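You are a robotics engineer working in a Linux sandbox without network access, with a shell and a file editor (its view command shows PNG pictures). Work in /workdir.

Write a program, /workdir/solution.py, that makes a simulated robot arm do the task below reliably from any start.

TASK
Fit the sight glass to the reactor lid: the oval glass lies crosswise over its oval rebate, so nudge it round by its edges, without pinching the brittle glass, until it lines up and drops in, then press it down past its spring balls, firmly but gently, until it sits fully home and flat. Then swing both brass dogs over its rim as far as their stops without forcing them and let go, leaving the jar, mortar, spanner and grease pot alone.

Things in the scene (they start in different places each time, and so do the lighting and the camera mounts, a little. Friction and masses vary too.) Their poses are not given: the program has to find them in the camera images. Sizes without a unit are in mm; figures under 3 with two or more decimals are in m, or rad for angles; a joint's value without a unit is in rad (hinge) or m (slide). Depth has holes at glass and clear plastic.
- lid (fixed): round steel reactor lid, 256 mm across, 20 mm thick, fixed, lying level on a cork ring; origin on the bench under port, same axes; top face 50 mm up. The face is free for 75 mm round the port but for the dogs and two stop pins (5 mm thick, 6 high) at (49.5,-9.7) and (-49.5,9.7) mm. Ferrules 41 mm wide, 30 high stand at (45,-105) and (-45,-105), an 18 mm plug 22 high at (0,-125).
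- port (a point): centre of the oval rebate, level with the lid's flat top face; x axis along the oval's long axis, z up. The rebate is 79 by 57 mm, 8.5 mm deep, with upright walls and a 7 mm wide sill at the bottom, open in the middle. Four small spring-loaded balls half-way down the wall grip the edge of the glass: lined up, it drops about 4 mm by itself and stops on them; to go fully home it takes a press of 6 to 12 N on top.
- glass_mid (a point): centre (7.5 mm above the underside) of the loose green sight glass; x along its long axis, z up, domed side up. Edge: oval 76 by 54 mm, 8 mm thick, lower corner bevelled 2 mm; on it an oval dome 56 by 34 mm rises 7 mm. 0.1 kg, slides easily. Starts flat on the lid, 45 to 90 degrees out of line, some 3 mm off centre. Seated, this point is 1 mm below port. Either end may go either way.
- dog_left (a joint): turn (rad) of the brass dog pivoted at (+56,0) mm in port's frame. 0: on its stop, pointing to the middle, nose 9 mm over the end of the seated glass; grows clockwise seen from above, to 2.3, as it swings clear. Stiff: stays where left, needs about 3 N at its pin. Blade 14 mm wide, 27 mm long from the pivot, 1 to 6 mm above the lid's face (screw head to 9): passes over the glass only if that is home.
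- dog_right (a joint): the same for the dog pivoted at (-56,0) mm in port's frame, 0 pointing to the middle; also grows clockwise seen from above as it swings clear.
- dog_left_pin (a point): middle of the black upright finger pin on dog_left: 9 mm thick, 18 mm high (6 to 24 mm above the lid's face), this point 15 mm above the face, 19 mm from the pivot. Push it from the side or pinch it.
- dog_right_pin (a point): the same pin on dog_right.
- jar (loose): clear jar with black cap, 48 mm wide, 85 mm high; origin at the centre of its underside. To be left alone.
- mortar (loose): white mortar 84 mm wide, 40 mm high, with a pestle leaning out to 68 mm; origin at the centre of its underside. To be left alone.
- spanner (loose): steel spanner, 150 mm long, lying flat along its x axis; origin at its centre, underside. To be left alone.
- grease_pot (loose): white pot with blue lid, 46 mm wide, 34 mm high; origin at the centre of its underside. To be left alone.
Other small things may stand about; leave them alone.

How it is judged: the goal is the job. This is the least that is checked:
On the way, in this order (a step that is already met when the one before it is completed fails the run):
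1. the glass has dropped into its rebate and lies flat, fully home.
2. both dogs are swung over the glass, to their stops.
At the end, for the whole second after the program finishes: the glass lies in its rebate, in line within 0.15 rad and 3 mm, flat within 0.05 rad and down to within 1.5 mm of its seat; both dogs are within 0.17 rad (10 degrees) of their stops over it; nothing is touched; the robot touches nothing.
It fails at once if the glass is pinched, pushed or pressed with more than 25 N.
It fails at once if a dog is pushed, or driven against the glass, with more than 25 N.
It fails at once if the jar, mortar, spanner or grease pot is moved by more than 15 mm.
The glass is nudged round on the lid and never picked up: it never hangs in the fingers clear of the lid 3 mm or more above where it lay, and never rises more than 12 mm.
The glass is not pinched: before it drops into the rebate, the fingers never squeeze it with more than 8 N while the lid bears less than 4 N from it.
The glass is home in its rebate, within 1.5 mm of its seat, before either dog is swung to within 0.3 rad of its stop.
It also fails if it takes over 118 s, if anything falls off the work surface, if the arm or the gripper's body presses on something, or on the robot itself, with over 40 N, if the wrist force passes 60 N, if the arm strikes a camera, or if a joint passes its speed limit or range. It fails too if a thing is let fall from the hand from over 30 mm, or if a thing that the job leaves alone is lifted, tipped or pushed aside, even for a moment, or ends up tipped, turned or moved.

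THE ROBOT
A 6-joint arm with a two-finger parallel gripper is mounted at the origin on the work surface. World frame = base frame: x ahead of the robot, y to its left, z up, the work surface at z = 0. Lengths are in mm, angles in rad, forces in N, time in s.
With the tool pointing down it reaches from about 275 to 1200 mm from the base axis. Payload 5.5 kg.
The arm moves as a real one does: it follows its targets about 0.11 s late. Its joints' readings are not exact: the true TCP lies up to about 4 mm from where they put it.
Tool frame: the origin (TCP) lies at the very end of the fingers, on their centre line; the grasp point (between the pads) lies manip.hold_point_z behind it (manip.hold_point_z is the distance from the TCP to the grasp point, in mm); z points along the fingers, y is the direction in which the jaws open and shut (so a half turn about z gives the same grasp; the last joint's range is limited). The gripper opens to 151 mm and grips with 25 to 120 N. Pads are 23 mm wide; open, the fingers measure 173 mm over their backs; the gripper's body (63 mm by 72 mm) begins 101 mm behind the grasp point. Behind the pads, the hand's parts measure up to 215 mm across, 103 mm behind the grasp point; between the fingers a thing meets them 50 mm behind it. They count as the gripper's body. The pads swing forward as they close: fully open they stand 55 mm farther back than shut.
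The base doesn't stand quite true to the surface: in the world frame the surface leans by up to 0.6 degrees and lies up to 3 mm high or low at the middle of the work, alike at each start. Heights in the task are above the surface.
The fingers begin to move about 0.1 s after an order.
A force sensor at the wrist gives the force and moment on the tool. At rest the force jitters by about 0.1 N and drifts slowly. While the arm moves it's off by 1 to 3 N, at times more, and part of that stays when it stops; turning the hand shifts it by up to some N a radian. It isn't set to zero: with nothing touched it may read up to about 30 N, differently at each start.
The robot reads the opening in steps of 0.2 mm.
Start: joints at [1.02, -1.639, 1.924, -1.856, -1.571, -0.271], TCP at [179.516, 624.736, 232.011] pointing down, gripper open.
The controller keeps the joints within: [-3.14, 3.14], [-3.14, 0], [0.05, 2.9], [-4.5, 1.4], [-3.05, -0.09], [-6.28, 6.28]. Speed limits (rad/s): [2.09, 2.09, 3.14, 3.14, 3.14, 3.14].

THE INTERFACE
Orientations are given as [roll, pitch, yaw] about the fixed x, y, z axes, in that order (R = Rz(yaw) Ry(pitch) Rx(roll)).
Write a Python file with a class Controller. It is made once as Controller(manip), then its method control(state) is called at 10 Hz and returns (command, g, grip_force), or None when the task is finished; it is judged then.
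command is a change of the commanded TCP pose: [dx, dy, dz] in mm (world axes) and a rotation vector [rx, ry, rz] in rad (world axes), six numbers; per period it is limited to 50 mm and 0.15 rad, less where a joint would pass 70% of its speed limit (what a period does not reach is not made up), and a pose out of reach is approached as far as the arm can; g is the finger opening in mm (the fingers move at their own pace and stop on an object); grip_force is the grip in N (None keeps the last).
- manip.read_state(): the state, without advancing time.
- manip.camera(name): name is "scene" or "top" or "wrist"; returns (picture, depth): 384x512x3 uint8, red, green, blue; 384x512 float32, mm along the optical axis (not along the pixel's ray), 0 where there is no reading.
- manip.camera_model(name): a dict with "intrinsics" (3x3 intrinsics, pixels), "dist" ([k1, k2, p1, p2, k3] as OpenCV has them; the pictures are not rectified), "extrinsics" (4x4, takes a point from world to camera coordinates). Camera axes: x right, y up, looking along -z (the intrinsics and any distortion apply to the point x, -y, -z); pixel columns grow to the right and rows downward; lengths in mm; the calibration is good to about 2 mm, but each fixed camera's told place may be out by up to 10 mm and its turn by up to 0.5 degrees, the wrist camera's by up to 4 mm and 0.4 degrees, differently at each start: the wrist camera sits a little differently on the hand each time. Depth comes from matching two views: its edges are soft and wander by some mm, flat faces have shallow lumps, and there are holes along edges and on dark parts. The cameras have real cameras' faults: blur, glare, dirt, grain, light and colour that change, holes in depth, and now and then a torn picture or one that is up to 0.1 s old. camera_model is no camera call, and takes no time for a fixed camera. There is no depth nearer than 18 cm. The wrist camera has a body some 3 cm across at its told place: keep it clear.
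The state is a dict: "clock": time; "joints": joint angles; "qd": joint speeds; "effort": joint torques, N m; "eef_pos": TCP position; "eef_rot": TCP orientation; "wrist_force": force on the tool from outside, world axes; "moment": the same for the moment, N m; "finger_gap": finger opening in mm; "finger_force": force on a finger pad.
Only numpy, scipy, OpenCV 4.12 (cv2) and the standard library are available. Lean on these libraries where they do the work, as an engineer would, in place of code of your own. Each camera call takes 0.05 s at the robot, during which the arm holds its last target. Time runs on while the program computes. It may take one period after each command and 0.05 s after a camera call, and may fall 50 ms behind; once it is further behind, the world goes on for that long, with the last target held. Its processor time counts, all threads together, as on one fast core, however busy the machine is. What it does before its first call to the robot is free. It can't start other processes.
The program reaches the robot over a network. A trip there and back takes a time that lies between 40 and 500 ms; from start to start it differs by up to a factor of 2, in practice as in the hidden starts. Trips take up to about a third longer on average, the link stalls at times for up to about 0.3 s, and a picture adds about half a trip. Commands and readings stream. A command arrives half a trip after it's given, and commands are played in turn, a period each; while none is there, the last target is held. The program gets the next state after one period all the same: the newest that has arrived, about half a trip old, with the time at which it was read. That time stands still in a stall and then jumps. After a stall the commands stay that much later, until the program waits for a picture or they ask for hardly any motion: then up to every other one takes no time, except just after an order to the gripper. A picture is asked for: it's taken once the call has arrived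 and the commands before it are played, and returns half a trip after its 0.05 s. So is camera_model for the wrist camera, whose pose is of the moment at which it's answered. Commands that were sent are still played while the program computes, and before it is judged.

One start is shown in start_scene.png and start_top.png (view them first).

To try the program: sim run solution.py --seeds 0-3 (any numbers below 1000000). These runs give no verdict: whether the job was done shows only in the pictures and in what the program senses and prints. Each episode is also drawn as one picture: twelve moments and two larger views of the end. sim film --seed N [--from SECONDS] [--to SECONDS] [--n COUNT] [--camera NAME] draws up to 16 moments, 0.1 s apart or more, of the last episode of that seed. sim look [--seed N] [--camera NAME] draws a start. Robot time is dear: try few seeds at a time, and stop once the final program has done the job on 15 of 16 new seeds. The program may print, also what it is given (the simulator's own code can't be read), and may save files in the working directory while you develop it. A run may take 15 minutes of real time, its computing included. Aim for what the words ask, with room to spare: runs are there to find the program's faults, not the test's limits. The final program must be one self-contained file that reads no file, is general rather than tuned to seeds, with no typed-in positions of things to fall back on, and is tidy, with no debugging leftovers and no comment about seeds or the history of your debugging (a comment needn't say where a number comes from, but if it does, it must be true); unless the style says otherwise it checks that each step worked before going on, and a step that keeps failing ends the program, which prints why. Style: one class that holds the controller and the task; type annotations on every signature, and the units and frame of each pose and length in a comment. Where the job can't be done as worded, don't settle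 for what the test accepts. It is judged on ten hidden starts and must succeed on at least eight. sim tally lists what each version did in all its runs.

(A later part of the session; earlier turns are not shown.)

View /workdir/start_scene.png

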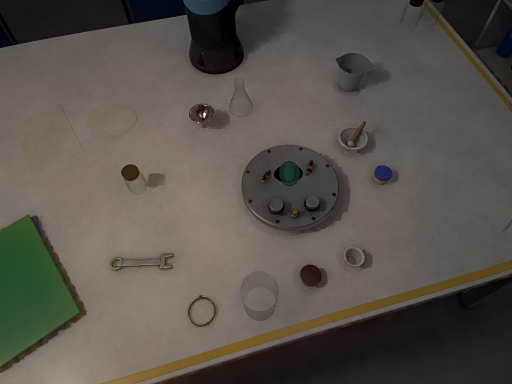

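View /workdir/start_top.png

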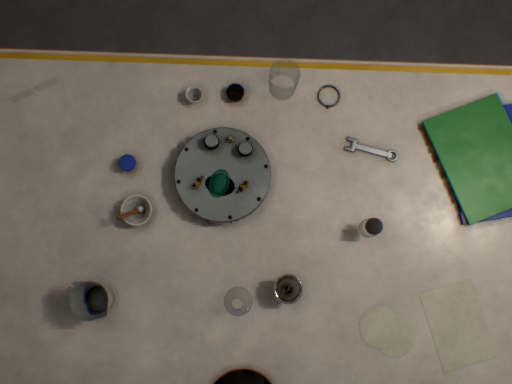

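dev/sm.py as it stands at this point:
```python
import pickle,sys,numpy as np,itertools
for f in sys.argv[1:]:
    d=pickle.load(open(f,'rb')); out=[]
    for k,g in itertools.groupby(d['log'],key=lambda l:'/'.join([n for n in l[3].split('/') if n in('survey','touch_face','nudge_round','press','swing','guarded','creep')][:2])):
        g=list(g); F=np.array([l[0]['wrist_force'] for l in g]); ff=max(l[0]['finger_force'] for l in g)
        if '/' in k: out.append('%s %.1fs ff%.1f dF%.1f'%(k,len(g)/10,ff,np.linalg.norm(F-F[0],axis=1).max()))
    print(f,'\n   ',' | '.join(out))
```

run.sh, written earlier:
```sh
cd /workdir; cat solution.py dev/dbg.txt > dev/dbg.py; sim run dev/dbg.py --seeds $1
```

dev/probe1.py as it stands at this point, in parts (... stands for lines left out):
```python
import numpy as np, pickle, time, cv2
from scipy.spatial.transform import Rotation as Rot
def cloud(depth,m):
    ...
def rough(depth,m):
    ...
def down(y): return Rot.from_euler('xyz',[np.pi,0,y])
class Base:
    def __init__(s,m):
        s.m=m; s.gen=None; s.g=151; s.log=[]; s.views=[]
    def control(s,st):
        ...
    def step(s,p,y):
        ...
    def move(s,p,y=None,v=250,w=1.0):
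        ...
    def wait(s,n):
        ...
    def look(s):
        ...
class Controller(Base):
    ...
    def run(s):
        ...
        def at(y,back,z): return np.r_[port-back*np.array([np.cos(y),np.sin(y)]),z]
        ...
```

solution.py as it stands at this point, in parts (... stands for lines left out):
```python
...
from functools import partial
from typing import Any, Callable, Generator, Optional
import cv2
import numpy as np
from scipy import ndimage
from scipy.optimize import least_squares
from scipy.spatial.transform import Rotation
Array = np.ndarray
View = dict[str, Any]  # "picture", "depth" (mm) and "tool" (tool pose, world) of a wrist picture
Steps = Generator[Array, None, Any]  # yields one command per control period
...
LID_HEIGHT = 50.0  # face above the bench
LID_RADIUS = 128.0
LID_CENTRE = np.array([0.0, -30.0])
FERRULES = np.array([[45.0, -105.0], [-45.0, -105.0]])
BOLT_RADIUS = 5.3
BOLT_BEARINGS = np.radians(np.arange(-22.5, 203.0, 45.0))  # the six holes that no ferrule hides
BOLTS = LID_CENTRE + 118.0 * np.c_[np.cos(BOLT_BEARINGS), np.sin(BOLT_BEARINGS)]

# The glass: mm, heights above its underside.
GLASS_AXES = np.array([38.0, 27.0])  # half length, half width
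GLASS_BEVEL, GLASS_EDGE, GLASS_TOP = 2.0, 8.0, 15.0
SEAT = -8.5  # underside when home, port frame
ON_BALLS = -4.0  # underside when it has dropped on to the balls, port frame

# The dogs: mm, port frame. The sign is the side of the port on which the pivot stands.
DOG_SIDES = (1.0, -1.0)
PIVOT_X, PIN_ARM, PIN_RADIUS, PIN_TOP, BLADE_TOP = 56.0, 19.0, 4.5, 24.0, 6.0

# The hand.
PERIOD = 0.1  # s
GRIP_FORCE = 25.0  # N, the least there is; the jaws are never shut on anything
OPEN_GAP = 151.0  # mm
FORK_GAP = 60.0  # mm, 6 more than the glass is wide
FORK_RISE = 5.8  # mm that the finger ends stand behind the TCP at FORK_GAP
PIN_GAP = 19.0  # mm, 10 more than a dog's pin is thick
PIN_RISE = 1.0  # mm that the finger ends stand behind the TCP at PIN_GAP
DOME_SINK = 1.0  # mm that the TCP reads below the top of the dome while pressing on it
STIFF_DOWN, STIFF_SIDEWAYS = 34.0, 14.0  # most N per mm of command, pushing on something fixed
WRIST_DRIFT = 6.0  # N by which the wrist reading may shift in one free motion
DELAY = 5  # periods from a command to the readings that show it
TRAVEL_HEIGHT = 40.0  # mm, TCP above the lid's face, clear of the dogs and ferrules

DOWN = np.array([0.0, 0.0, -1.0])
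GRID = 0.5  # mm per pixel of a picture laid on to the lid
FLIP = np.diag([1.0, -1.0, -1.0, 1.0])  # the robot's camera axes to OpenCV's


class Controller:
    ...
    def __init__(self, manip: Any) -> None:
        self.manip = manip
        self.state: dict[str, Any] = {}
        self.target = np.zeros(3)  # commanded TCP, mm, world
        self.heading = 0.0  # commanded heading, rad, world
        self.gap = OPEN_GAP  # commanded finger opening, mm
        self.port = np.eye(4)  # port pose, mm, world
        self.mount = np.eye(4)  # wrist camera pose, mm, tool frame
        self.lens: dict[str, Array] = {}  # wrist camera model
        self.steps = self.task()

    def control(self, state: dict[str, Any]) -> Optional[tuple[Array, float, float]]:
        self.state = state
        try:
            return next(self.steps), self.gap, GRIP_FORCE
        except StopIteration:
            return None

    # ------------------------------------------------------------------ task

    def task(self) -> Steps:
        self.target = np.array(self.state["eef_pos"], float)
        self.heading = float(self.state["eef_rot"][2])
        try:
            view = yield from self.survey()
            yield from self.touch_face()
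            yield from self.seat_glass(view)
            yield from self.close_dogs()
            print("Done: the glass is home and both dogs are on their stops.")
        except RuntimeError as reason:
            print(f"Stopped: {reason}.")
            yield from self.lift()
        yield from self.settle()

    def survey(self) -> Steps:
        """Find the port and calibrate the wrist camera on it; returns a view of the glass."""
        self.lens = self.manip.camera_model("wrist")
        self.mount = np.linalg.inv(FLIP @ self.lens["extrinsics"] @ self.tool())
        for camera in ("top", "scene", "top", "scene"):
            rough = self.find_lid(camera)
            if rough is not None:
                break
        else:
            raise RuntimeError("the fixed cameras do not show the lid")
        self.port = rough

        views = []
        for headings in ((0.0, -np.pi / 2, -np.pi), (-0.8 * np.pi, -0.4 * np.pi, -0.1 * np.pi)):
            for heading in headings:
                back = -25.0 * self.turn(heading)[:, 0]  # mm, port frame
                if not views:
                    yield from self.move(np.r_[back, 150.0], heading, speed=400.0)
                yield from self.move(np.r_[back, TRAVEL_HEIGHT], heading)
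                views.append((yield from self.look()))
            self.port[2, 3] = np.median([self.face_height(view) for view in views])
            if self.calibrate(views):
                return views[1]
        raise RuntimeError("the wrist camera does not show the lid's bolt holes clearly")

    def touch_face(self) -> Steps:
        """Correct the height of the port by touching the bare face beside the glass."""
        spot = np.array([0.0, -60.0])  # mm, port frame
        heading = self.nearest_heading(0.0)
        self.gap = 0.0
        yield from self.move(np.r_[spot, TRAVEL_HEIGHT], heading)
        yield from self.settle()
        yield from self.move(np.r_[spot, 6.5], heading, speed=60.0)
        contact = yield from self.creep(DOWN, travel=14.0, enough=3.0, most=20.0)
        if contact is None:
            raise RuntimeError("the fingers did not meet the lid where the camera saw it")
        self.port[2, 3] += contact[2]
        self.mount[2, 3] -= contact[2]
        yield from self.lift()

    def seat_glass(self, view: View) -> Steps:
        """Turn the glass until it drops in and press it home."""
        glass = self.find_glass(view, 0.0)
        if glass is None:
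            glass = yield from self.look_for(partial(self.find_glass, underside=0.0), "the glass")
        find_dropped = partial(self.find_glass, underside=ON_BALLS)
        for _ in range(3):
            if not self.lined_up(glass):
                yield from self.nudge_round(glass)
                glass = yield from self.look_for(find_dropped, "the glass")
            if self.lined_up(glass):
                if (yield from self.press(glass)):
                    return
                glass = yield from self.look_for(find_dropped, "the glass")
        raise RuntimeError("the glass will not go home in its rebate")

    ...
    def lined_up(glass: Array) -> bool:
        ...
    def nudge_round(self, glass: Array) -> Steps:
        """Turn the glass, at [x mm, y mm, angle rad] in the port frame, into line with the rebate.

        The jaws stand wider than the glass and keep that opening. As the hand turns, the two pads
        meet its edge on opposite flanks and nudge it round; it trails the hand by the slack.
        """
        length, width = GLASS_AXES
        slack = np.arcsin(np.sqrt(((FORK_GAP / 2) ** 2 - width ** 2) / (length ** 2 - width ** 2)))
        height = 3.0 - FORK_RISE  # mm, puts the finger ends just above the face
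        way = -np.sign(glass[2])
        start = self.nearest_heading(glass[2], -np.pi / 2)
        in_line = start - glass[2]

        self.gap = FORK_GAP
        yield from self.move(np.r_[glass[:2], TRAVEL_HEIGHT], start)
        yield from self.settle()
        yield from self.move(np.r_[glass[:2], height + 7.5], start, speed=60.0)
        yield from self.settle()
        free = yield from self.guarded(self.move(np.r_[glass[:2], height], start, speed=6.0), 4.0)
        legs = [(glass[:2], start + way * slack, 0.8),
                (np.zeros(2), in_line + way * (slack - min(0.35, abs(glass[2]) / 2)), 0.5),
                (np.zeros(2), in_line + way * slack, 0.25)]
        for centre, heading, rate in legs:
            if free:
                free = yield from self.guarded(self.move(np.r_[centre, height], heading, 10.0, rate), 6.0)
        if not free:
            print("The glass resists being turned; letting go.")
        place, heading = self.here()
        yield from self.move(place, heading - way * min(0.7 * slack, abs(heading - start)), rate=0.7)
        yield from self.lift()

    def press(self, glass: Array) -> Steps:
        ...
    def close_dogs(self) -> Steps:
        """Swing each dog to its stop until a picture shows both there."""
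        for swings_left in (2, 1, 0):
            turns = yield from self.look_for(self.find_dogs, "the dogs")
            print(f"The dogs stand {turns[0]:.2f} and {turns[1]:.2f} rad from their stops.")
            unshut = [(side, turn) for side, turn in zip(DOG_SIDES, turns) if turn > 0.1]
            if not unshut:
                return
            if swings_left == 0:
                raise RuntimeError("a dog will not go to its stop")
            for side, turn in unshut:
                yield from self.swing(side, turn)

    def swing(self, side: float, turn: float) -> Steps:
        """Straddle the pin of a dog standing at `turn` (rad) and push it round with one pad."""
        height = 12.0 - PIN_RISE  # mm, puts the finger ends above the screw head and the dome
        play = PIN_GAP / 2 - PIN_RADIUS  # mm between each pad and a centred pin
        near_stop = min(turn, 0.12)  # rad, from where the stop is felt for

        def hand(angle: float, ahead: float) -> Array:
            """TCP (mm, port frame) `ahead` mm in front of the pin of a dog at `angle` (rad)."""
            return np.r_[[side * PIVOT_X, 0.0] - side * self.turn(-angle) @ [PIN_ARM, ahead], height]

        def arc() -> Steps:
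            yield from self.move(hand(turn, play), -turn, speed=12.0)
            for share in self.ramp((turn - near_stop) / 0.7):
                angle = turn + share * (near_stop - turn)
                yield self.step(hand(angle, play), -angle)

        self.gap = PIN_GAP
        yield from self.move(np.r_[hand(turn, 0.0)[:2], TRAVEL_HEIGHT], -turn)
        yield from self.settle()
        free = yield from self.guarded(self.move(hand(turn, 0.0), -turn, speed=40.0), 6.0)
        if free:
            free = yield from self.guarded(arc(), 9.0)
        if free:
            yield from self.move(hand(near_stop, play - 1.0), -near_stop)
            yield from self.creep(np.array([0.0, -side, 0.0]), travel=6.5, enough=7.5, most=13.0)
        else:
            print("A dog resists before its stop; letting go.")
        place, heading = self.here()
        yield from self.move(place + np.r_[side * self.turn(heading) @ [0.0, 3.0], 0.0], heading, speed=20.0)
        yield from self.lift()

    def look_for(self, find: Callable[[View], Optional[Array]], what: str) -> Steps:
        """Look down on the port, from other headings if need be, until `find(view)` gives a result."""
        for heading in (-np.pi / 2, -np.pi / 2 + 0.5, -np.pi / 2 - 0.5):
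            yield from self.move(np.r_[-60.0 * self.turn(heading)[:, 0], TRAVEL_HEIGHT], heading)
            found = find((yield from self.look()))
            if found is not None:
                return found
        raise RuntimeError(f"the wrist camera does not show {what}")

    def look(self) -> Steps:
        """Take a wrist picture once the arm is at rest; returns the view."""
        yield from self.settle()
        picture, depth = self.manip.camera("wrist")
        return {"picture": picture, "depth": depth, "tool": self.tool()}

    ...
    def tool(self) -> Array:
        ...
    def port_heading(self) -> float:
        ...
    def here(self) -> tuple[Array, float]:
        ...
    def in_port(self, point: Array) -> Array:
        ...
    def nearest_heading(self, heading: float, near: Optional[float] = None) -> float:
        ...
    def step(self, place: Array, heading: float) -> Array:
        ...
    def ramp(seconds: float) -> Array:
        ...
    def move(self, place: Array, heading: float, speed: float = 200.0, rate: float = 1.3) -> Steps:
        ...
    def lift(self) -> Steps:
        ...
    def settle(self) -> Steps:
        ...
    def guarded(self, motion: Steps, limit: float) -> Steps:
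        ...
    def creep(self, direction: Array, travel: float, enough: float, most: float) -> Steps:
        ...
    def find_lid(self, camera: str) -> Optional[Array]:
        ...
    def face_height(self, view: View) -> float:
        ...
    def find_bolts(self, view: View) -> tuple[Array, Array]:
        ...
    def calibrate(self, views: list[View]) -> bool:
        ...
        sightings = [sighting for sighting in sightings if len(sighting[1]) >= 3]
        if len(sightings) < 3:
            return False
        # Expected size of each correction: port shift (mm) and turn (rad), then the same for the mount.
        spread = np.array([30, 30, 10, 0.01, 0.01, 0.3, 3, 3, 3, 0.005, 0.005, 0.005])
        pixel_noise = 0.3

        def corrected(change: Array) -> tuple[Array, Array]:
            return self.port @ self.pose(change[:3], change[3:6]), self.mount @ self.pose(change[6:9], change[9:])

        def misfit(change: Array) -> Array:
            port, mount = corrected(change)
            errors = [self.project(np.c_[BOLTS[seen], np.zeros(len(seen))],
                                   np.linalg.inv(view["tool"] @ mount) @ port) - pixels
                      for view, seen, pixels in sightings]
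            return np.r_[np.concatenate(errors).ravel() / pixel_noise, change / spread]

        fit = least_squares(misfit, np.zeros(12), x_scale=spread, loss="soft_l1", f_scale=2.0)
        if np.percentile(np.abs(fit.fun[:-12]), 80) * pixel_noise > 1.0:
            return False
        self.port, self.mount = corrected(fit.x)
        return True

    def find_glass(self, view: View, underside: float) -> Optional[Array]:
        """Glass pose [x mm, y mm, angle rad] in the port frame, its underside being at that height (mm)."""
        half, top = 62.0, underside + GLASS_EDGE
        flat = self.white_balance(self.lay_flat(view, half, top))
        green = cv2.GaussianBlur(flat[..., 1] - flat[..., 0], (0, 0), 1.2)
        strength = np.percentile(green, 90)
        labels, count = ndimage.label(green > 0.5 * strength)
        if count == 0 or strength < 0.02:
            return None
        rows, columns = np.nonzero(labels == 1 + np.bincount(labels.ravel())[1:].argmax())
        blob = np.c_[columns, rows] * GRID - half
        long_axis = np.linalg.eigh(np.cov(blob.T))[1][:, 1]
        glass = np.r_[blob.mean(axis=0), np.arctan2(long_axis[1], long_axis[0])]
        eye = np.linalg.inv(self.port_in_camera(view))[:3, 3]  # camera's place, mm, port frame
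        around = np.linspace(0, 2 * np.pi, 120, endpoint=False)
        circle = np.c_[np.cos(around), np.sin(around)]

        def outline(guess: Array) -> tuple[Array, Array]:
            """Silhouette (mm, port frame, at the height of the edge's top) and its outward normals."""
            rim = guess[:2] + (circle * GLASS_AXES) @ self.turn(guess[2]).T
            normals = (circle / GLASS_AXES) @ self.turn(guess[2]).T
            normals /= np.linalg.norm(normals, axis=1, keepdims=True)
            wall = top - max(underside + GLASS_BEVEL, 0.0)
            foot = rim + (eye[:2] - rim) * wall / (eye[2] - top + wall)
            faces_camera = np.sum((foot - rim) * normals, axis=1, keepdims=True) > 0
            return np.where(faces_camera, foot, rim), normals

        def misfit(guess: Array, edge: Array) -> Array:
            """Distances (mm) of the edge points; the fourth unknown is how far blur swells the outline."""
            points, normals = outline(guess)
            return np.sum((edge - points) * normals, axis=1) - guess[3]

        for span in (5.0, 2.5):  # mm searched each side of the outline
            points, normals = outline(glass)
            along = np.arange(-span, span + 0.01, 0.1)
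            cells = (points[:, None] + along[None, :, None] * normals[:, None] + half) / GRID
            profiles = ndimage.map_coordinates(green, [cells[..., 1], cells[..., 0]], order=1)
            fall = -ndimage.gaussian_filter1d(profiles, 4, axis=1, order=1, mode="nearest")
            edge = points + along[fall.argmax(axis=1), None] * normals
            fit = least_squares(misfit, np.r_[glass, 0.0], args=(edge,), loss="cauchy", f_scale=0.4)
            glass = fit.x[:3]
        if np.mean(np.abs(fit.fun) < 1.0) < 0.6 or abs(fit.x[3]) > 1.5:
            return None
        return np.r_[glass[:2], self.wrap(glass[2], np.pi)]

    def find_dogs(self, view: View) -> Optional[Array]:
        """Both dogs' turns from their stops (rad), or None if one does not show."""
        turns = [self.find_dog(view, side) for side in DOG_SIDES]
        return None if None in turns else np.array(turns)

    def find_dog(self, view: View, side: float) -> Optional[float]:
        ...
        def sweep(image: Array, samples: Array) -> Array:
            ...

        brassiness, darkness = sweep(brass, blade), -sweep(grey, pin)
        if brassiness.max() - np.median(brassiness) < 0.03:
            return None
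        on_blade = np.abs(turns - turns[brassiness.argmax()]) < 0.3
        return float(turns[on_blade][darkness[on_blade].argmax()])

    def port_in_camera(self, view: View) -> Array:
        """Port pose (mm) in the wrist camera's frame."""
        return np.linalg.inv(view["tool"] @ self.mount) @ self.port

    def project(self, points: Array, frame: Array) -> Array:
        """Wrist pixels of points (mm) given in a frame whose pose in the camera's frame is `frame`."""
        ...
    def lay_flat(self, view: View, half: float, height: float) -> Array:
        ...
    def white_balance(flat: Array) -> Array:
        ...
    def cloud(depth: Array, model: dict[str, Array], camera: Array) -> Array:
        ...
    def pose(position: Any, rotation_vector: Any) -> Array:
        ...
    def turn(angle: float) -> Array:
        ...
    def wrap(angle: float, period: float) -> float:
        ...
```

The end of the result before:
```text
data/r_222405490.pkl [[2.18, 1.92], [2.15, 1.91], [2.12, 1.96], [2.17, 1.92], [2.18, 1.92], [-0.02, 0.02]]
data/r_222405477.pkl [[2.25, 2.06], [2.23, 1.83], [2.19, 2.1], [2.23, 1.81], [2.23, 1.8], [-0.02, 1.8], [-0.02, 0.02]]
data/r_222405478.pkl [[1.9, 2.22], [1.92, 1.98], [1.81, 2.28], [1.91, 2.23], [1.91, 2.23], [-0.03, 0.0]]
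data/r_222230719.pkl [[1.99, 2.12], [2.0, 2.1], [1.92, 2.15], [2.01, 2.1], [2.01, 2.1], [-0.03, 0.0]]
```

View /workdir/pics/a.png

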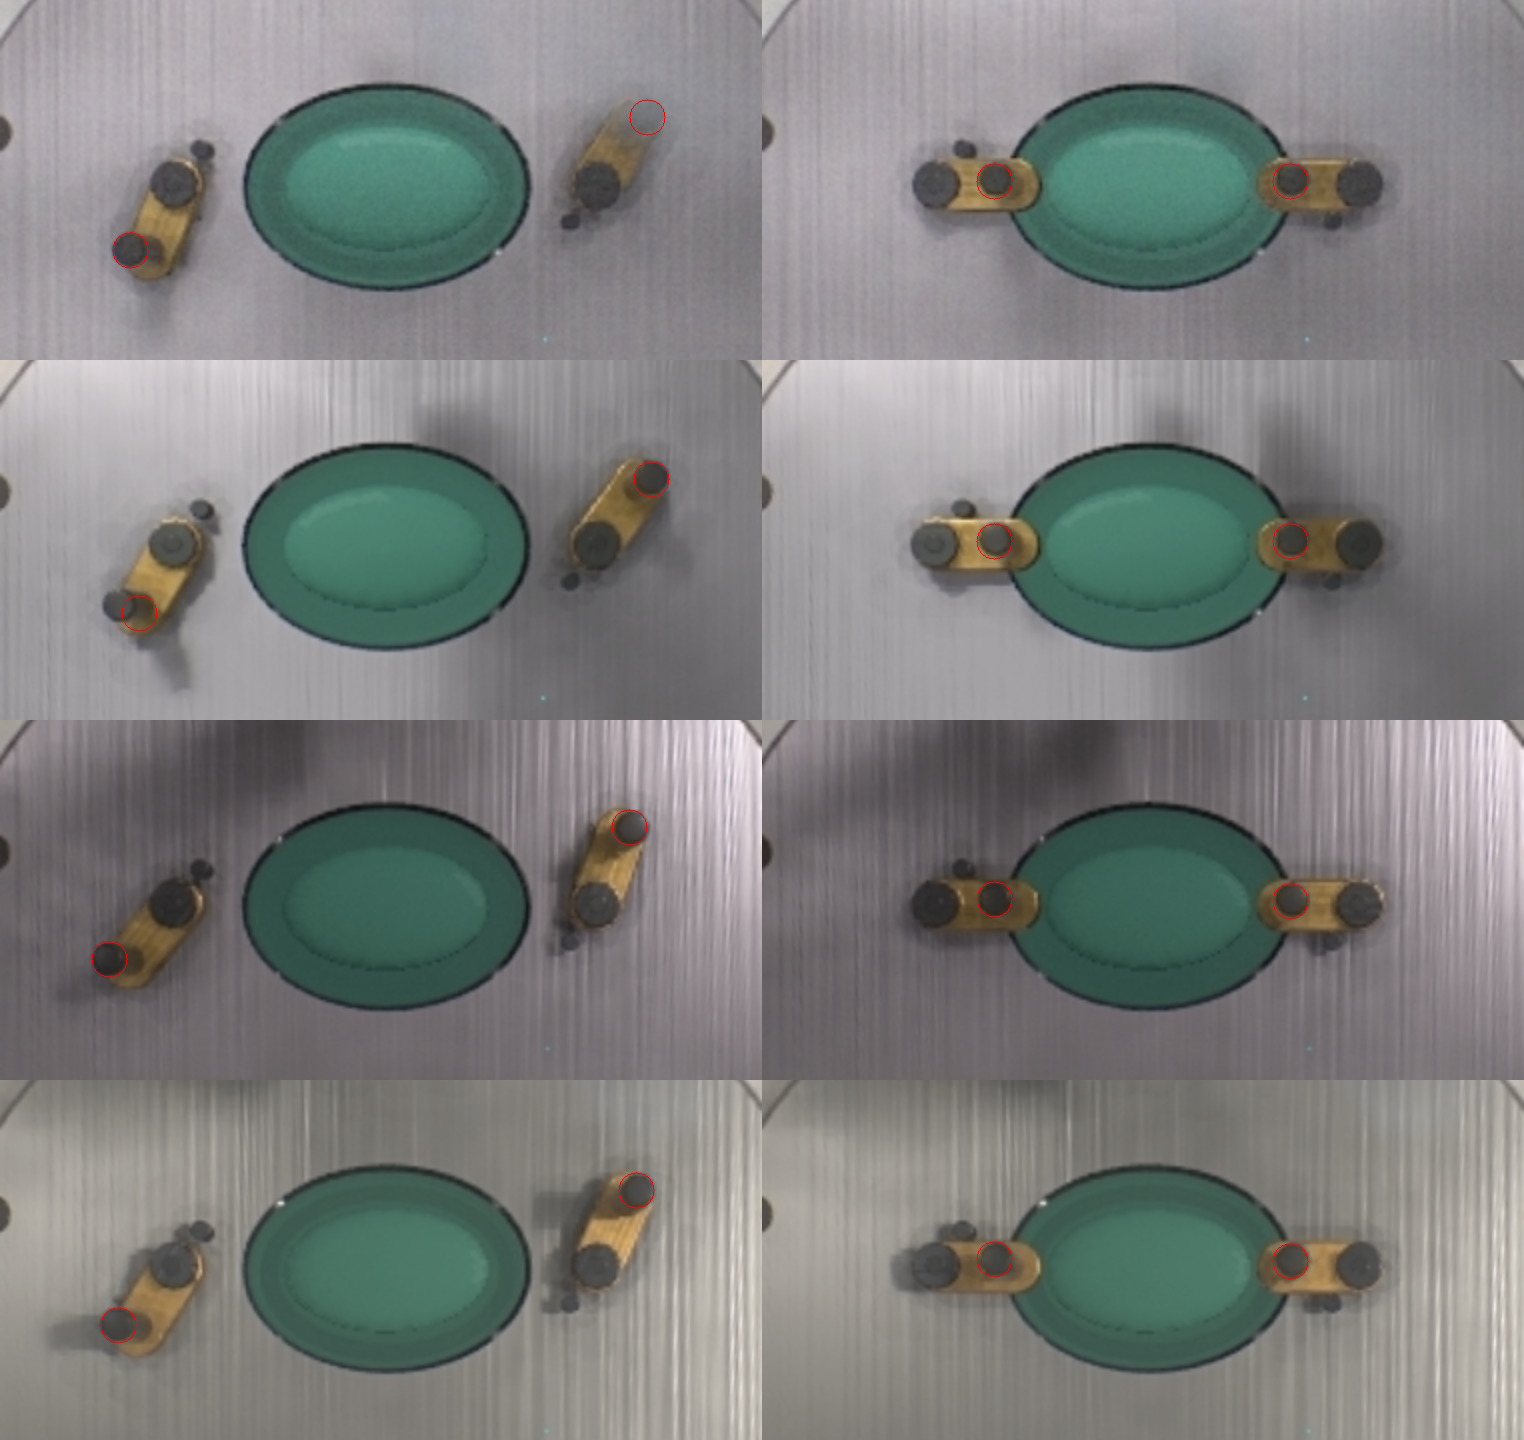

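```bash
cd /workdir; python3 - <<'E'
s=open('solution.py').read()
def rep(a,b):
    global s
    assert s.count(a)>=1,a
    s=s.replace(a,b)
a=s.index("    def find_dogs("); b=s.index("    def port_in_camera")
s=s[:a]+'''    def find_dogs(self, views: list[View]) -> Optional[Array]:
        """Both dogs' turns from their stops (rad) by all the views together, or None if one does not show."""
        matches = np.array([[self.match_dog(view, side) for side in DOG_SIDES] for view in views]).mean(axis=0)
        return DOG_TURNS[matches.argmax(axis=1)] if matches.max(axis=1).min() > 0.5 else None

    def match_dog(self, view: View, side: float) -> Array:
        """For each of DOG_TURNS, the correlation of the brass in a view with the blade that would show."""
        half = 95.0
        flat = self.white_balance(self.lay_flat(view, half, BLADE_TOP))
        brass = np.clip((flat[..., 0] - flat[..., 2]) / (flat[..., 0] + flat[..., 2] + 0.2), 0, None)
        pivot = np.array([side * PIVOT_X, 0.0])
        samples = np.mgrid[-30:30.1:1.0, -30:30.1:1.0].reshape(2, -1).T  # mm from the pivot, port axes
        samples = samples[np.abs(np.linalg.norm(samples, axis=1) - 19.5) < 10.5]
        cells = (pivot + samples + half) / GRID
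        seen = ndimage.map_coordinates(brass, [cells[:, 1], cells[:, 0]], order=1)
        eye = np.linalg.inv(self.port_in_camera(view))[:3, 3]  # camera's place, mm, port frame

        def near(start: Array, end: Array, radius: float) -> Array:
            """How far, from 0 to 1, each sample lies within `radius` (mm) of a line between two samples' places."""
            way = end - start
            foot = start + np.clip((samples - start) @ way / (way @ way + 1e-9), 0, 1)[:, None] * way
            return np.clip((radius - np.linalg.norm(samples - foot, axis=1)) / 1.5 + 0.5, 0, 1)

        blades = []
        for turn in DOG_TURNS:
            along = -side * self.turn(-turn)[:, 0]
            pin = PIN_ARM * along
            lean = (pivot + pin - eye[:2]) * (PIN_TOP - BLADE_TOP) / (eye[2] - PIN_TOP)
            blade = near(np.zeros(2), (BLADE_LENGTH - BLADE_RADIUS) * along, BLADE_RADIUS)
            blades.append(blade * (1 - near(pin, pin + lean, PIN_RADIUS)))
        blades = np.array(blades) - np.mean(blades, axis=1, keepdims=True)
        seen -= seen.mean()
        return blades @ seen / (np.linalg.norm(blades, axis=1) * np.linalg.norm(seen) + 1e-9)

'''+s[b:]
rep("PIVOT_X, PIN_ARM, PIN_RADIUS, PIN_TOP, BLADE_TOP = 56.0, 19.0, 4.5, 24.0, 6.0\n","""DOG_TURNS = np.arange(-0.3, 2.6, 0.02)  # rad from the stop, searched in pictures
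PIVOT_X = 56.0
BLADE_LENGTH, BLADE_RADIUS, BLADE_TOP = 27.0, 7.0, 6.0
PIN_ARM, PIN_RADIUS, PIN_TOP = 19.0, 4.5, 24.0
""")
rep("PIN_GAP = 19.0  # mm, 10 more","PIN_GAP = 23.0  # mm, 14 more")
rep("PIN_RISE = 1.0  # mm that the finger ends stand behind","PIN_RISE = 1.0  # mm, roughly, that the finger ends stand behind")
rep("""            view = yield from self.survey()
            yield from self.touch_face()
            yield from self.seat_glass(view)
""","""            yield from self.survey()
            yield from self.touch_face()
            yield from self.seat_glass()
""")
rep('calibrate the wrist camera on it; returns a view of the glass."""','calibrate the wrist camera on it."""')
rep("""        views = []
        for headings""","""        for headings""")
rep("if not views:","if not self.views:")
rep("views.append((yield from self.look()))","yield from self.look()")
rep("for view in views])\n            if self.calibrate(views):\n                return views[1]","for view in self.views])\n            if self.calibrate(self.views):\n                return")
rep("        self.steps = self.task()","        self.views: list[View] = []  # wrist pictures taken since a dog was last touched\n        self.steps = self.task()")
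rep("def seat_glass(self, view: View)","def seat_glass(self)")
rep("""        glass = self.find_glass(view, 0.0)
        if glass is None:
            glass = yield from self.look_for(partial(self.find_glass, underside=0.0), "the glass")
        find_dropped = partial(self.find_glass, underside=ON_BALLS)
""","""        find_loose = partial(self.find_glass, underside=0.0)
        find_dropped = partial(self.find_glass, underside=ON_BALLS)
        glass = find_loose()
        if glass is None:
            glass = yield from self.look_for(find_loose, "the glass")
""")
rep("find: Callable[[View], Optional[Array]]","find: Callable[[], Optional[Array]]")
rep("`find(view)`","`find()`")
rep("            found = find((yield from self.look()))\n","            yield from self.look()\n            found = find()\n")
rep('at rest; returns the view."""','at rest."""')
rep('return {"picture": picture, "depth": depth, "tool": self.tool()}','self.views.append({"picture": picture, "depth": depth, "tool": self.tool()})')
rep('''    def find_glass(self, view: View, underside: float) -> Optional[Array]:
        """Glass pose [x mm, y mm, angle rad] in the port frame, its underside being at that height (mm)."""
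''','''    def find_glass(self, underside: float) -> Optional[Array]:
        """Glass pose [x mm, y mm, angle rad], port frame, in the newest view, for a height (mm) of its underside."""
        view = self.views[-1]
''')
rep("def find_dogs(self, views: list[View])","def find_dogs(self)")
rep("for side in DOG_SIDES] for view in views]).mean(axis=0)","for side in DOG_SIDES] for view in self.views]).mean(axis=0)")
rep("""            for side, turn in unshut:
""","""            self.views.clear()
            for side, turn in unshut:
""")
rep("np.r_[spot, 6.5]","np.r_[spot, 8.5]")
rep("travel=14.0, enough=3.0, most=20.0","travel=17.0, enough=3.0, most=22.0")
rep("speed=40.0), 6.0)","speed=25.0), 6.0)")
open('solution.py','w').write(s)
d=open('dev/dbg.txt').read()
d=d.replace("s.views=[]","s.vs=[]").replace("views=s.views","views=s.vs").replace("v=yield from super().look(); s.views.append(v); return v","yield from super().look(); s.vs.append(s.views[-1])")
d=d.replace("find_glass(s,v,underside)","find_glass(s,underside)").replace("find_glass(v,underside)","find_glass(underside)")
d=d.replace("'data/r_%d.pkl'%(time.time()*1000%1e9)","'data/r_%d_%s.pkl'%(time.time()%1e6,os.urandom(2).hex())")
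open('dev/dbg.txt','w').write(d)
E
cat > dev/v6.py <<'E'
import pickle,sys,cv2,numpy as np,time
sys.path.insert(0,'.')
import solution as S
np.set_printoptions(precision=2,suppress=True)
for f in sys.argv[1:]:
    d=pickle.load(open(f,'rb')); c=S.Controller(None); c.port,c.mount,c.lens=d['port'],d['mount'],d['lens']
    print(f)
    for i,v in enumerate(d['views']):
        c.views=[v]; t=time.time(); m=np.array([c.match_dog(v,s) for s in (1,-1)]); t=time.time()-t
        print('  ',S.DOG_TURNS[m.argmax(1)],m.max(1),'%.2f'%t,c.find_glass(0 if i<3 else -4))
E
python3 dev/v6.py $(ls -t data/r_* | head -5)
```

```text
data/r_222405490.pkl
   [2.14 1.94] [0.95 0.87] 0.08 [2.91 1.22 1.32]
   [2.14 1.94] [0.77 0.91] 0.08 [2.94 1.02 1.3 ]
   [2.12 1.96] [0.88 0.95] 0.07 [3.08 1.33 1.32]
   [2.14 1.94] [0.88 0.9 ] 0.07 [-0.53 -0.29  0.01]
   [2.16 1.94] [0.88 0.91] 0.07 [ 0.21 -0.54  0.01]
   [0. 0.] [0.89 0.86] 0.08 [ 0.31 -0.58  0.01]
data/r_222405477.pkl
   [2.22 2.1 ] [0.94 0.85] 0.08 [ 0.51 -0.38  1.07]
   [2.2 2.1] [0.86 0.87] 0.08 [ 0.53 -0.45  1.06]
   [2.18 2.12] [0.84 0.94] 0.08 [ 0.6  -0.3   1.07]
   [2.22 2.08] [0.87 0.89] 0.08 [-0.53 -0.39  0.02]
   [2.22 2.08] [0.87 0.89] 0.08 [ 0.19 -0.48  0.01]
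   [0.02 2.08] [0.9  0.88] 0.08 [ 0.23 -0.47  0.01]
   [0.02 0.  ] [0.9  0.86] 0.08 [ 0.18 -0.48  0.01]
data/r_222405478.pkl
   [1.94 2.26] [0.94 0.86] 0.07 [-2.56 -0.38  0.86]
   [1.96 2.24] [0.82 0.87] 0.08 [-2.59 -0.32  0.86]
   [1.9  2.28] [0.79 0.94] 0.07 [-2.57 -0.53  0.86]
   [1.96 2.26] [0.87 0.87] 0.07 [-0.61 -0.5   0.02]
   [1.96 2.26] [0.88 0.88] 0.07 [ 0.1  -0.67  0.01]
   [0. 0.] [0.88 0.86] 0.08 [ 0.21 -0.63  0.01]
data/r_222230719.pkl
   [2.04 2.12] [0.92 0.87] 0.07 [0.74 1.67 0.89]
   [2.02 2.12] [0.88 0.89] 0.07 [0.74 1.76 0.87]
   [2.   2.16] [0.92 0.94] 0.07 [0.79 1.67 0.89]
   [2.04 2.12] [0.9  0.91] 0.07 [-0.46 -0.61  0.02]
   [2.04 2.12] [0.9  0.91] 0.07 [ 0.26 -0.82  0.01]
   [0. 0.] [0.88 0.9 ] 0.07 [ 0.33 -0.79  0.01]
data/r_222101695.pkl
   [2.12 1.88] [0.94 0.87] 0.07 [-1.11 -0.19  1.43]
   [2.12 1.88] [0.81 0.9 ] 0.07 [-1.04 -0.18  1.43]
   [2.1  1.92] [0.82 0.96] 0.07 [-1.01 -0.14  1.43]
   [2.14 1.9 ] [0.83 0.91] 0.08 [-0.32 -0.36  0.02]
```

```bash
cd /workdir; python3 - <<'E'
s=open('solution.py').read()
def rep(a,b):
    global s
    assert s.count(a)>=1,a
    s=s.replace(a,b)
rep("""            yield from self.lift()
        yield from self.settle()

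    def survey""","""            yield from self.lift()

    def survey""")
rep("""            if not self.lined_up(glass):
                yield from self.nudge_round(glass)
                glass = yield from self.look_for(find_dropped, "the glass")
""","""            yield from self.nudge_round(glass)
            glass = yield from self.look_for(find_dropped, "the glass")
            print(f"Nudged: the glass is {np.hypot(*glass[:2]):.1f} mm off centre and {glass[2]:.2f} rad out of line.")
""")
rep("    def task(self) -> Steps:\n",'    def task(self) -> Steps:\n        """The whole job; a step that keeps failing raises RuntimeError, which ends it."""\n')
rep("    def control(self, state: dict[str, Any]) -> Optional[tuple[Array, float, float]]:\n",'    def control(self, state: dict[str, Any]) -> Optional[tuple[Array, float, float]]:\n        """The change of TCP pose (mm and rad, world), finger opening (mm) and grip (N), or None at the end."""\n')
rep("# The dogs: mm, port frame. The sign is the side of the port on which the pivot stands.\nDOG_SIDES = (1.0, -1.0)","# The dogs: mm, port frame; the blade's length and the pin's arm count from the pivot.\nDOG_SIDES = (1.0, -1.0)  # sign of the pivot's x: left dog, right dog")
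rep("of a line between two samples' places.","of a line (ends in mm from the pivot).")
rep('"""How far, from 0 to 1, each sample lies within','"""Soft mask of the samples within')
rep("        half = 95.0\n","        half = 95.0  # mm, half size of the map\n")
rep("half, top = 62.0, underside + GLASS_EDGE\n","half, top = 62.0, underside + GLASS_EDGE  # mm, port frame: half size and height of the map\n")
rep("""            yield from self.move(np.r_[-60.0 * self.turn(heading)[:, 0], TRAVEL_HEIGHT], heading)
""","""            back = -60.0 * self.turn(heading)[:, 0]  # mm, port frame; brings the camera over the port
            yield from self.move(np.r_[back, TRAVEL_HEIGHT], heading)
""")
rep("        legs = [(glass","        # Take up the slack, turn while centring, finish slowly: TCP (mm), heading (rad), port frame; rad/s.\n        legs = [(glass")
rep("""        place, heading = self.here()
        yield from self.move(place, heading - way""","""        # Turn back so that the pads stand clear of the glass before the hand rises.
        place, heading = self.here()
        yield from self.move(place, heading - way""")
rep("""        place, heading = self.here()
        yield from self.move(place + np.r_[side""","""        # Back the pad 3 mm off the pin before the hand rises.
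        place, heading = self.here()
        yield from self.move(place + np.r_[side""")
rep("""            yield from self.move(hand(near_stop, play - 1.0), -near_stop)
""","""            # Ease off the pin, so that the force is counted from nothing, and feel for the stop.
            yield from self.move(hand(near_stop, play - 1.0), -near_stop)
""")
rep("        def arc() -> Steps:\n",'        def arc() -> Steps:\n            """Bring the trailing pad up to the pin and follow its circle, turning with the dog."""\n')
rep("        def corrected(change: Array) -> tuple[Array, Array]:\n",'        def corrected(change: Array) -> tuple[Array, Array]:\n            """Port pose (mm, world) and mount (mm, tool frame) with the corrections made."""\n')
rep("        def misfit(change: Array) -> Array:\n",'        def misfit(change: Array) -> Array:\n            """Pixel errors and corrections, each as a share of its expected size."""\n')
rep("# mm, TCP above the lid's face, clear","# mm, port frame: TCP height that is clear")
open('solution.py','w').write(s)
E
sed -n 1,250p solution.py; awk 'length>120' solution.py; python3 -m pyflakes solution.py
```

```bash
cd /workdir; bash dev/run.sh 10-13; python3 dev/sm.py $(ls -t data/r_* | head -4)
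```

```text
"""Fit the sight glass to the reactor lid and swing both dogs over it.

Lengths are in mm, angles in rad and forces in N. Poses are 4x4 matrices. Frames:
  world   the robot's base frame, as the joint readings give it
  port    origin in the middle of the rebate on the lid's face, x along the rebate, z up
  tool    origin at the ends of the shut fingers, z along them, y the way the jaws open
  camera  as OpenCV has it: x right, y down, z ahead
The hand always points down; its heading is the angle of the tool's x axis about the vertical.
"""
from functools import partial
from typing import Any, Callable, Generator, Optional

import cv2
import numpy as np
from scipy import ndimage
from scipy.optimize import least_squares
from scipy.spatial.transform import Rotation

Array = np.ndarray
View = dict[str, Any]  # "picture", "depth" (mm) and "tool" (tool pose, world) of a wrist picture
Steps = Generator[Array, None, Any]  # yields one command per control period

# The lid: mm, port frame.
LID_HEIGHT = 50.0  # face above the bench
LID_RADIUS = 128.0
LID_CENTRE = np.array([0.0, -30.0])
FERRULES = np.array([[45.0, -105.0], [-45.0, -105.0]])
BOLT_RADIUS = 5.3
BOLT_BEARINGS = np.radians(np.arange(-22.5, 203.0, 45.0))  # the six holes that no ferrule hides
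BOLTS = LID_CENTRE + 118.0 * np.c_[np.cos(BOLT_BEARINGS), np.sin(BOLT_BEARINGS)]

# The glass: mm, heights above its underside.
GLASS_AXES = np.array([38.0, 27.0])  # half length, half width
GLASS_BEVEL, GLASS_EDGE, GLASS_TOP = 2.0, 8.0, 15.0
SEAT = -8.5  # underside when home, port frame
ON_BALLS = -4.0  # underside when it has dropped on to the balls, port frame

# The dogs: mm, port frame; the blade's length and the pin's arm count from the pivot.
DOG_SIDES = (1.0, -1.0)  # sign of the pivot's x: left dog, right dog
DOG_TURNS = np.arange(-0.3, 2.6, 0.02)  # rad from the stop, searched in pictures
PIVOT_X = 56.0
BLADE_LENGTH, BLADE_RADIUS, BLADE_TOP = 27.0, 7.0, 6.0
PIN_ARM, PIN_RADIUS, PIN_TOP = 19.0, 4.5, 24.0

# The hand.
PERIOD = 0.1  # s
GRIP_FORCE = 25.0  # N, the least there is; the jaws are never shut on anything
OPEN_GAP = 151.0  # mm
FORK_GAP = 60.0  # mm, 6 more than the glass is wide
FORK_RISE = 5.8  # mm that the finger ends stand behind the TCP at FORK_GAP
PIN_GAP = 23.0  # mm, 14 more than a dog's pin is thick
PIN_RISE = 1.0  # mm, roughly, that the finger ends stand behind the TCP at PIN_GAP
DOME_SINK = 1.0  # mm that the TCP reads below the top of the dome while pressing on it
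STIFF_DOWN, STIFF_SIDEWAYS = 34.0, 14.0  # most N per mm of command, pushing on something fixed
WRIST_DRIFT = 6.0  # N by which the wrist reading may shift in one free motion
DELAY = 5  # periods from a command to the readings that show it
TRAVEL_HEIGHT = 40.0  # mm, port frame: TCP height that is clear of the dogs and ferrules

DOWN = np.array([0.0, 0.0, -1.0])
GRID = 0.5  # mm per pixel of a picture laid on to the lid
FLIP = np.diag([1.0, -1.0, -1.0, 1.0])  # the robot's camera axes to OpenCV's


class Controller:
    """Runs the task as one generator that yields a command for each control period."""

    def __init__(self, manip: Any) -> None:
        self.manip = manip
        self.state: dict[str, Any] = {}
        self.target = np.zeros(3)  # commanded TCP, mm, world
        self.heading = 0.0  # commanded heading, rad, world
        self.gap = OPEN_GAP  # commanded finger opening, mm
        self.port = np.eye(4)  # port pose, mm, world
        self.mount = np.eye(4)  # wrist camera pose, mm, tool frame
        self.lens: dict[str, Array] = {}  # wrist camera model
        self.views: list[View] = []  # wrist pictures taken since a dog was last touched
        self.steps = self.task()

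    def control(self, state: dict[str, Any]) -> Optional[tuple[Array, float, float]]:
        """The change of TCP pose (mm and rad, world), finger opening (mm) and grip (N), or None at the end."""
        self.state = state
        try:
            return next(self.steps), self.gap, GRIP_FORCE
        except StopIteration:
            return None

    # ------------------------------------------------------------------ task

    def task(self) -> Steps:
        """The whole job; a step that keeps failing raises RuntimeError, which ends it."""
        self.target = np.array(self.state["eef_pos"], float)
        self.heading = float(self.state["eef_rot"][2])
        try:
            yield from self.survey()
            yield from self.touch_face()
            yield from self.seat_glass()
            yield from self.close_dogs()
            print("Done: the glass is home and both dogs are on their stops.")
        except RuntimeError as reason:
            print(f"Stopped: {reason}.")
            yield from self.lift()

    def survey(self) -> Steps:
        """Find the port and calibrate the wrist camera on it."""
        self.lens = self.manip.camera_model("wrist")
        self.mount = np.linalg.inv(FLIP @ self.lens["extrinsics"] @ self.tool())
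        for camera in ("top", "scene", "top", "scene"):
            rough = self.find_lid(camera)
            if rough is not None:
                break
        else:
            raise RuntimeError("the fixed cameras do not show the lid")
        self.port = rough

        for headings in ((0.0, -np.pi / 2, -np.pi), (-0.8 * np.pi, -0.4 * np.pi, -0.1 * np.pi)):
            for heading in headings:
                back = -25.0 * self.turn(heading)[:, 0]  # mm, port frame
                if not self.views:
                    yield from self.move(np.r_[back, 150.0], heading, speed=400.0)
                yield from self.move(np.r_[back, TRAVEL_HEIGHT], heading)
                yield from self.look()
            self.port[2, 3] = np.median([self.face_height(view) for view in self.views])
            if self.calibrate(self.views):
                return
        raise RuntimeError("the wrist camera does not show the lid's bolt holes clearly")

    def touch_face(self) -> Steps:
        """Correct the height of the port by touching the bare face beside the glass."""
        spot = np.array([0.0, -60.0])  # mm, port frame
        heading = self.nearest_heading(0.0)
        self.gap = 0.0
        yield from self.move(np.r_[spot, TRAVEL_HEIGHT], heading)
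        yield from self.settle()
        yield from self.move(np.r_[spot, 8.5], heading, speed=60.0)
        contact = yield from self.creep(DOWN, travel=17.0, enough=3.0, most=22.0)
        if contact is None:
            raise RuntimeError("the fingers did not meet the lid where the camera saw it")
        self.port[2, 3] += contact[2]
        self.mount[2, 3] -= contact[2]
        yield from self.lift()

    def seat_glass(self) -> Steps:
        """Turn the glass until it drops in and press it home."""
        find_loose = partial(self.find_glass, underside=0.0)
        find_dropped = partial(self.find_glass, underside=ON_BALLS)
        glass = find_loose()
        if glass is None:
            glass = yield from self.look_for(find_loose, "the glass")
        for _ in range(3):
            yield from self.nudge_round(glass)
            glass = yield from self.look_for(find_dropped, "the glass")
            print(f"Nudged: the glass is {np.hypot(*glass[:2]):.1f} mm off centre and {glass[2]:.2f} rad out of line.")
            if self.lined_up(glass):
                if (yield from self.press(glass)):
                    return
                glass = yield from self.look_for(find_dropped, "the glass")
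        raise RuntimeError("the glass will not go home in its rebate")

    @staticmethod
    def lined_up(glass: Array) -> bool:
        """Whether a glass pose [x mm, y mm, angle rad] in the port frame lies within the rebate."""
        return bool(np.hypot(glass[0], glass[1]) < 2.5 and abs(glass[2]) < 0.2)

    def nudge_round(self, glass: Array) -> Steps:
        """Turn the glass, at [x mm, y mm, angle rad] in the port frame, into line with the rebate.

        The jaws stand wider than the glass and keep that opening. As the hand turns, the two pads
        meet its edge on opposite flanks and nudge it round; it trails the hand by the slack.
        """
        length, width = GLASS_AXES
        slack = np.arcsin(np.sqrt(((FORK_GAP / 2) ** 2 - width ** 2) / (length ** 2 - width ** 2)))
        height = 3.0 - FORK_RISE  # mm, puts the finger ends just above the face
        way = -np.sign(glass[2])
        start = self.nearest_heading(glass[2], -np.pi / 2)
        in_line = start - glass[2]

        self.gap = FORK_GAP
        yield from self.move(np.r_[glass[:2], TRAVEL_HEIGHT], start)
        yield from self.settle()
        yield from self.move(np.r_[glass[:2], height + 7.5], start, speed=60.0)
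        yield from self.settle()
        free = yield from self.guarded(self.move(np.r_[glass[:2], height], start, speed=6.0), 4.0)
        # Take up the slack, turn while centring, finish slowly: TCP (mm), heading (rad), port frame; rad/s.
        legs = [(glass[:2], start + way * slack, 0.8),
                (np.zeros(2), in_line + way * (slack - min(0.35, abs(glass[2]) / 2)), 0.5),
                (np.zeros(2), in_line + way * slack, 0.25)]
        for centre, heading, rate in legs:
            if free:
                free = yield from self.guarded(self.move(np.r_[centre, height], heading, 10.0, rate), 6.0)
        if not free:
            print("The glass resists being turned; letting go.")
        # Turn back so that the pads stand clear of the glass before the hand rises.
        place, heading = self.here()
        yield from self.move(place, heading - way * min(0.7 * slack, abs(heading - start)), rate=0.7)
        yield from self.lift()

    def press(self, glass: Array) -> Steps:
        """Press on the dome of the glass at [x mm, y mm, angle rad], port frame; returns whether it is home."""
        heading = self.here()[1]
        self.gap = 0.0
        yield from self.move(np.r_[glass[:2], TRAVEL_HEIGHT], heading)
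        yield from self.settle()
        yield from self.move(np.r_[glass[:2], GLASS_TOP], heading, speed=60.0)
        contact = yield from self.creep(DOWN, travel=-SEAT + 3.0, enough=14.5, most=18.0)
        yield from self.lift()
        if contact is None:
            raise RuntimeError("the fingers met no glass in the rebate")
        proud = contact[2] + DOME_SINK - (SEAT + GLASS_TOP)
        print(f"Pressed: the glass is {proud:.1f} mm above its seat.")
        return bool(proud < 0.8)

    def close_dogs(self) -> Steps:
        """Swing each dog to its stop until a picture shows both there."""
        for swings_left in (2, 1, 0):
            turns = yield from self.look_for(self.find_dogs, "the dogs")
            print(f"The dogs stand {turns[0]:.2f} and {turns[1]:.2f} rad from their stops.")
            unshut = [(side, turn) for side, turn in zip(DOG_SIDES, turns) if turn > 0.1]
            if not unshut:
                return
            if swings_left == 0:
                raise RuntimeError("a dog will not go to its stop")
            self.views.clear()
            for side, turn in unshut:
                yield from self.swing(side, turn)

    def swing(self, side: float, turn: float) -> Steps:
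        """Straddle the pin of a dog standing at `turn` (rad) and push it round with one pad."""
        height = 12.0 - PIN_RISE  # mm, puts the finger ends above the screw head and the dome
        play = PIN_GAP / 2 - PIN_RADIUS  # mm between each pad and a centred pin
        near_stop = min(turn, 0.12)  # rad, from where the stop is felt for

        def hand(angle: float, ahead: float) -> Array:
            """TCP (mm, port frame) `ahead` mm in front of the pin of a dog at `angle` (rad)."""
            return np.r_[[side * PIVOT_X, 0.0] - side * self.turn(-angle) @ [PIN_ARM, ahead], height]

        def arc() -> Steps:
            """Bring the trailing pad up to the pin and follow its circle, turning with the dog."""
            yield from self.move(hand(turn, play), -turn, speed=12.0)
            for share in self.ramp((turn - near_stop) / 0.7):
                angle = turn + share * (near_stop - turn)
                yield self.step(hand(angle, play), -angle)

        self.gap = PIN_GAP
        yield from self.move(np.r_[hand(turn, 0.0)[:2], TRAVEL_HEIGHT], -turn)
        yield from self.settle()
        free = yield from self.guarded(self.move(hand(turn, 0.0), -turn, speed=25.0), 6.0)
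        if free:
            free = yield from self.guarded(arc(), 9.0)
        if free:
            # Ease off the pin, so that the force is counted from nothing, and feel for the stop.
```

```text
seed 10: ran (79.21 s, 0.53 s of it while the program computed)
  peaks (forces smoothed over 0.04 s; joint_speed as a share of its limit): {'wrist_N': 16.03, 'joint_speed': 0.48}
  printed:
    data/r_222598_4579.pkl
    rough top (array([583.47, -42.73,  44.6 ]), np.float64(1.26))
    9.5667 cal True [581.52 -49.87  43.43] 1.29 [4, 6, 5]
    17.0083 creep [ -0.01 -60.06   3.73]
    17.725 glass [ 0.24 -1.74 -1.05]
    32.3333 glass [ 0.63 -0.72 -0.01]
    Nudged: the glass is 1.0 mm off centre and -0.01 rad out of line.
    46.8583 creep [ 0.55 -1.58  5.52]
    Pressed: the glass is 0.0 mm above its seat.
    The dogs stand 2.06 and 2.24 rad from their stops.
    60.225 creep [36.2  -7.44 10.72]
    74.6417 creep [-36.26   8.26  11.42]
    The dogs stand 0.00 and -0.02 rad from their stops.
    Done: the glass is home and both dogs are on their stops.
seed 11: ran (81.19 s, 0.53 s of it while the program computed)
  peaks (forces smoothed over 0.04 s; joint_speed as a share of its limit): {'wrist_N': 16.51, 'joint_speed': 0.43}
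  printed:
    data/r_222598_a76f.pkl
    rough top (array([511.47,  -2.73,  46.32]), np.float64(1.26))
    10.0167 cal True [523.87  -2.71  44.33] 1.19 [6, 6, 5]
    18.4 creep [ -0.04 -60.1    3.08]
    19.075 glass [-2.12  2.89  1.  ]
    32.8917 glass [-0.84 -0.46  0.02]
    Nudged: the glass is 1.0 mm off centre and 0.02 rad out of line.
    47.3917 creep [-0.82 -1.19  5.41]
    Pressed: the glass is -0.1 mm above its seat.
    The dogs stand 2.24 and 2.14 rad from their stops.
    62.075 creep [36.14 -7.44 10.6 ]
    76.3667 creep [-36.26   8.15  11.41]
    The dogs stand 0.02 and -0.02 rad from their stops.
    Done: the glass is home and both dogs are on their stops.
seed 12: ran (86.34 s, 0.52 s of it while the program computed)
  peaks (forces smoothed over 0.04 s; joint_speed as a share of its limit): {'wrist_N': 16.77, 'joint_speed': 0.48}
  printed:
    data/r_222599_be13.pkl
    rough top (array([534.89,  75.26,  42.55]), np.float64(1.33))
    10.1333 cal True [532.61  68.61  47.41] 1.31 [4, 6, 3]
    21.9583 creep [  0.01 -60.07  -0.39]
    22.675 glass [-0.98 -1.44  0.98]
    36.675 glass [-0.93 -0.57  0.02]
    Nudged: the glass is 1.1 mm off centre and 0.02 rad out of line.
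    52.0583 creep [-0.87 -1.14  5.29]
    Pressed: the glass is -0.2 mm above its seat.
    The dogs stand 2.22 and 2.22 rad from their stops.
    66.7167 creep [36.14 -7.58 10.62]
    81.4 creep [-36.24   7.86  11.43]
    The dogs stand 0.00 and 0.00 rad from their stops.
    Done: the glass is home and both dogs are on their stops.
seed 13: ran (82.93 s, 0.52 s of it while the program computed)
  peaks (forces smoothed over 0.04 s; joint_speed as a share of its limit): {'wrist_N': 16.5, 'joint_speed': 0.41}
  printed:
    data/r_222599_cb23.pkl
    rough top (array([582.66,  66.24,  51.86]), np.float64(1.36))
    9.6917 cal True [575.49  53.52  46.8 ] 1.38 [4, 6, 4]
    20.95 creep [  0.03 -60.08  -0.23]
    21.5083 glass [-2.36  2.94  0.81]
    34.95 glass [-0.64 -0.54  0.02]
    Nudged: the glass is 0.8 mm off centre and 0.02 rad out of line.
    49.2083 creep [-0.61 -1.19  5.5 ]
    Pressed: the glass is 0.0 mm above its seat.
    The dogs stand 2.24 and 2.24 rad from their stops.
    63.6583 creep [36.27 -7.5  10.62]
    78.1333 creep [-36.25   7.96  11.47]
    The dogs stand 0.00 and 0.00 rad from their stops.
    Done: the glass is home and both dogs are on their stops.
seed 10 drawn, picture: /workdir/pics/film_17_10.png
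seed 11 drawn, picture: /workdir/pics/film_17_11.png
seed 12 drawn, picture: /workdir/pics/film_17_12.png
seed 13 drawn, picture: /workdir/pics/film_17_13.png
4 run
data/r_222599_be13.pkl 
    touch_face/creep 8.9s ff1.5 dF3.7 | nudge_round/guarded 6.6s ff0.4 dF1.8 | press/creep 13.1s ff7.6 dF16.1 | swing/guarded 6.2s ff1.5 dF5.1 | swing/creep 4.4s ff3.9 dF8.9 | swing/guarded 6.2s ff2.0 dF6.1 | swing/creep 4.9s ff3.6 dF5.0
data/r_222599_cb23.pkl 
    touch_face/creep 8.5s ff2.5 dF5.2 | nudge_round/guarded 6.2s ff0.3 dF2.3 | press/creep 12.0s ff7.4 dF15.6 | swing/guarded 6.2s ff1.5 dF5.2 | swing/creep 4.2s ff3.6 dF8.3 | swing/guarded 6.2s ff2.2 dF5.3 | swing/creep 4.7s ff3.8 dF5.5
data/r_222598_a76f.pkl 
    touch_face/creep 5.6s ff2.7 dF5.6 | nudge_round/guarded 6.7s ff0.3 dF1.4 | press/creep 12.3s ff7.4 dF15.2 | swing/guarded 6.2s ff1.8 dF4.7 | swing/creep 4.3s ff3.5 dF5.6 | swing/guarded 6.0s ff1.9 dF6.0 | swing/creep 4.8s ff3.8 dF5.5
data/r_222598_4579.pkl 
    touch_face/creep 4.8s ff2.0 dF4.6 | nudge_round/guarded 6.7s ff0.3 dF1.6 | press/creep 12.4s ff7.4 dF15.3 | swing/guarded 5.9s ff1.5 dF4.4 | swing/creep 4.0s ff3.6 dF8.9 | swing/guarded 6.2s ff2.1 dF5.7 | swing/creep 4.8s ff3.8 dF5.5
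```

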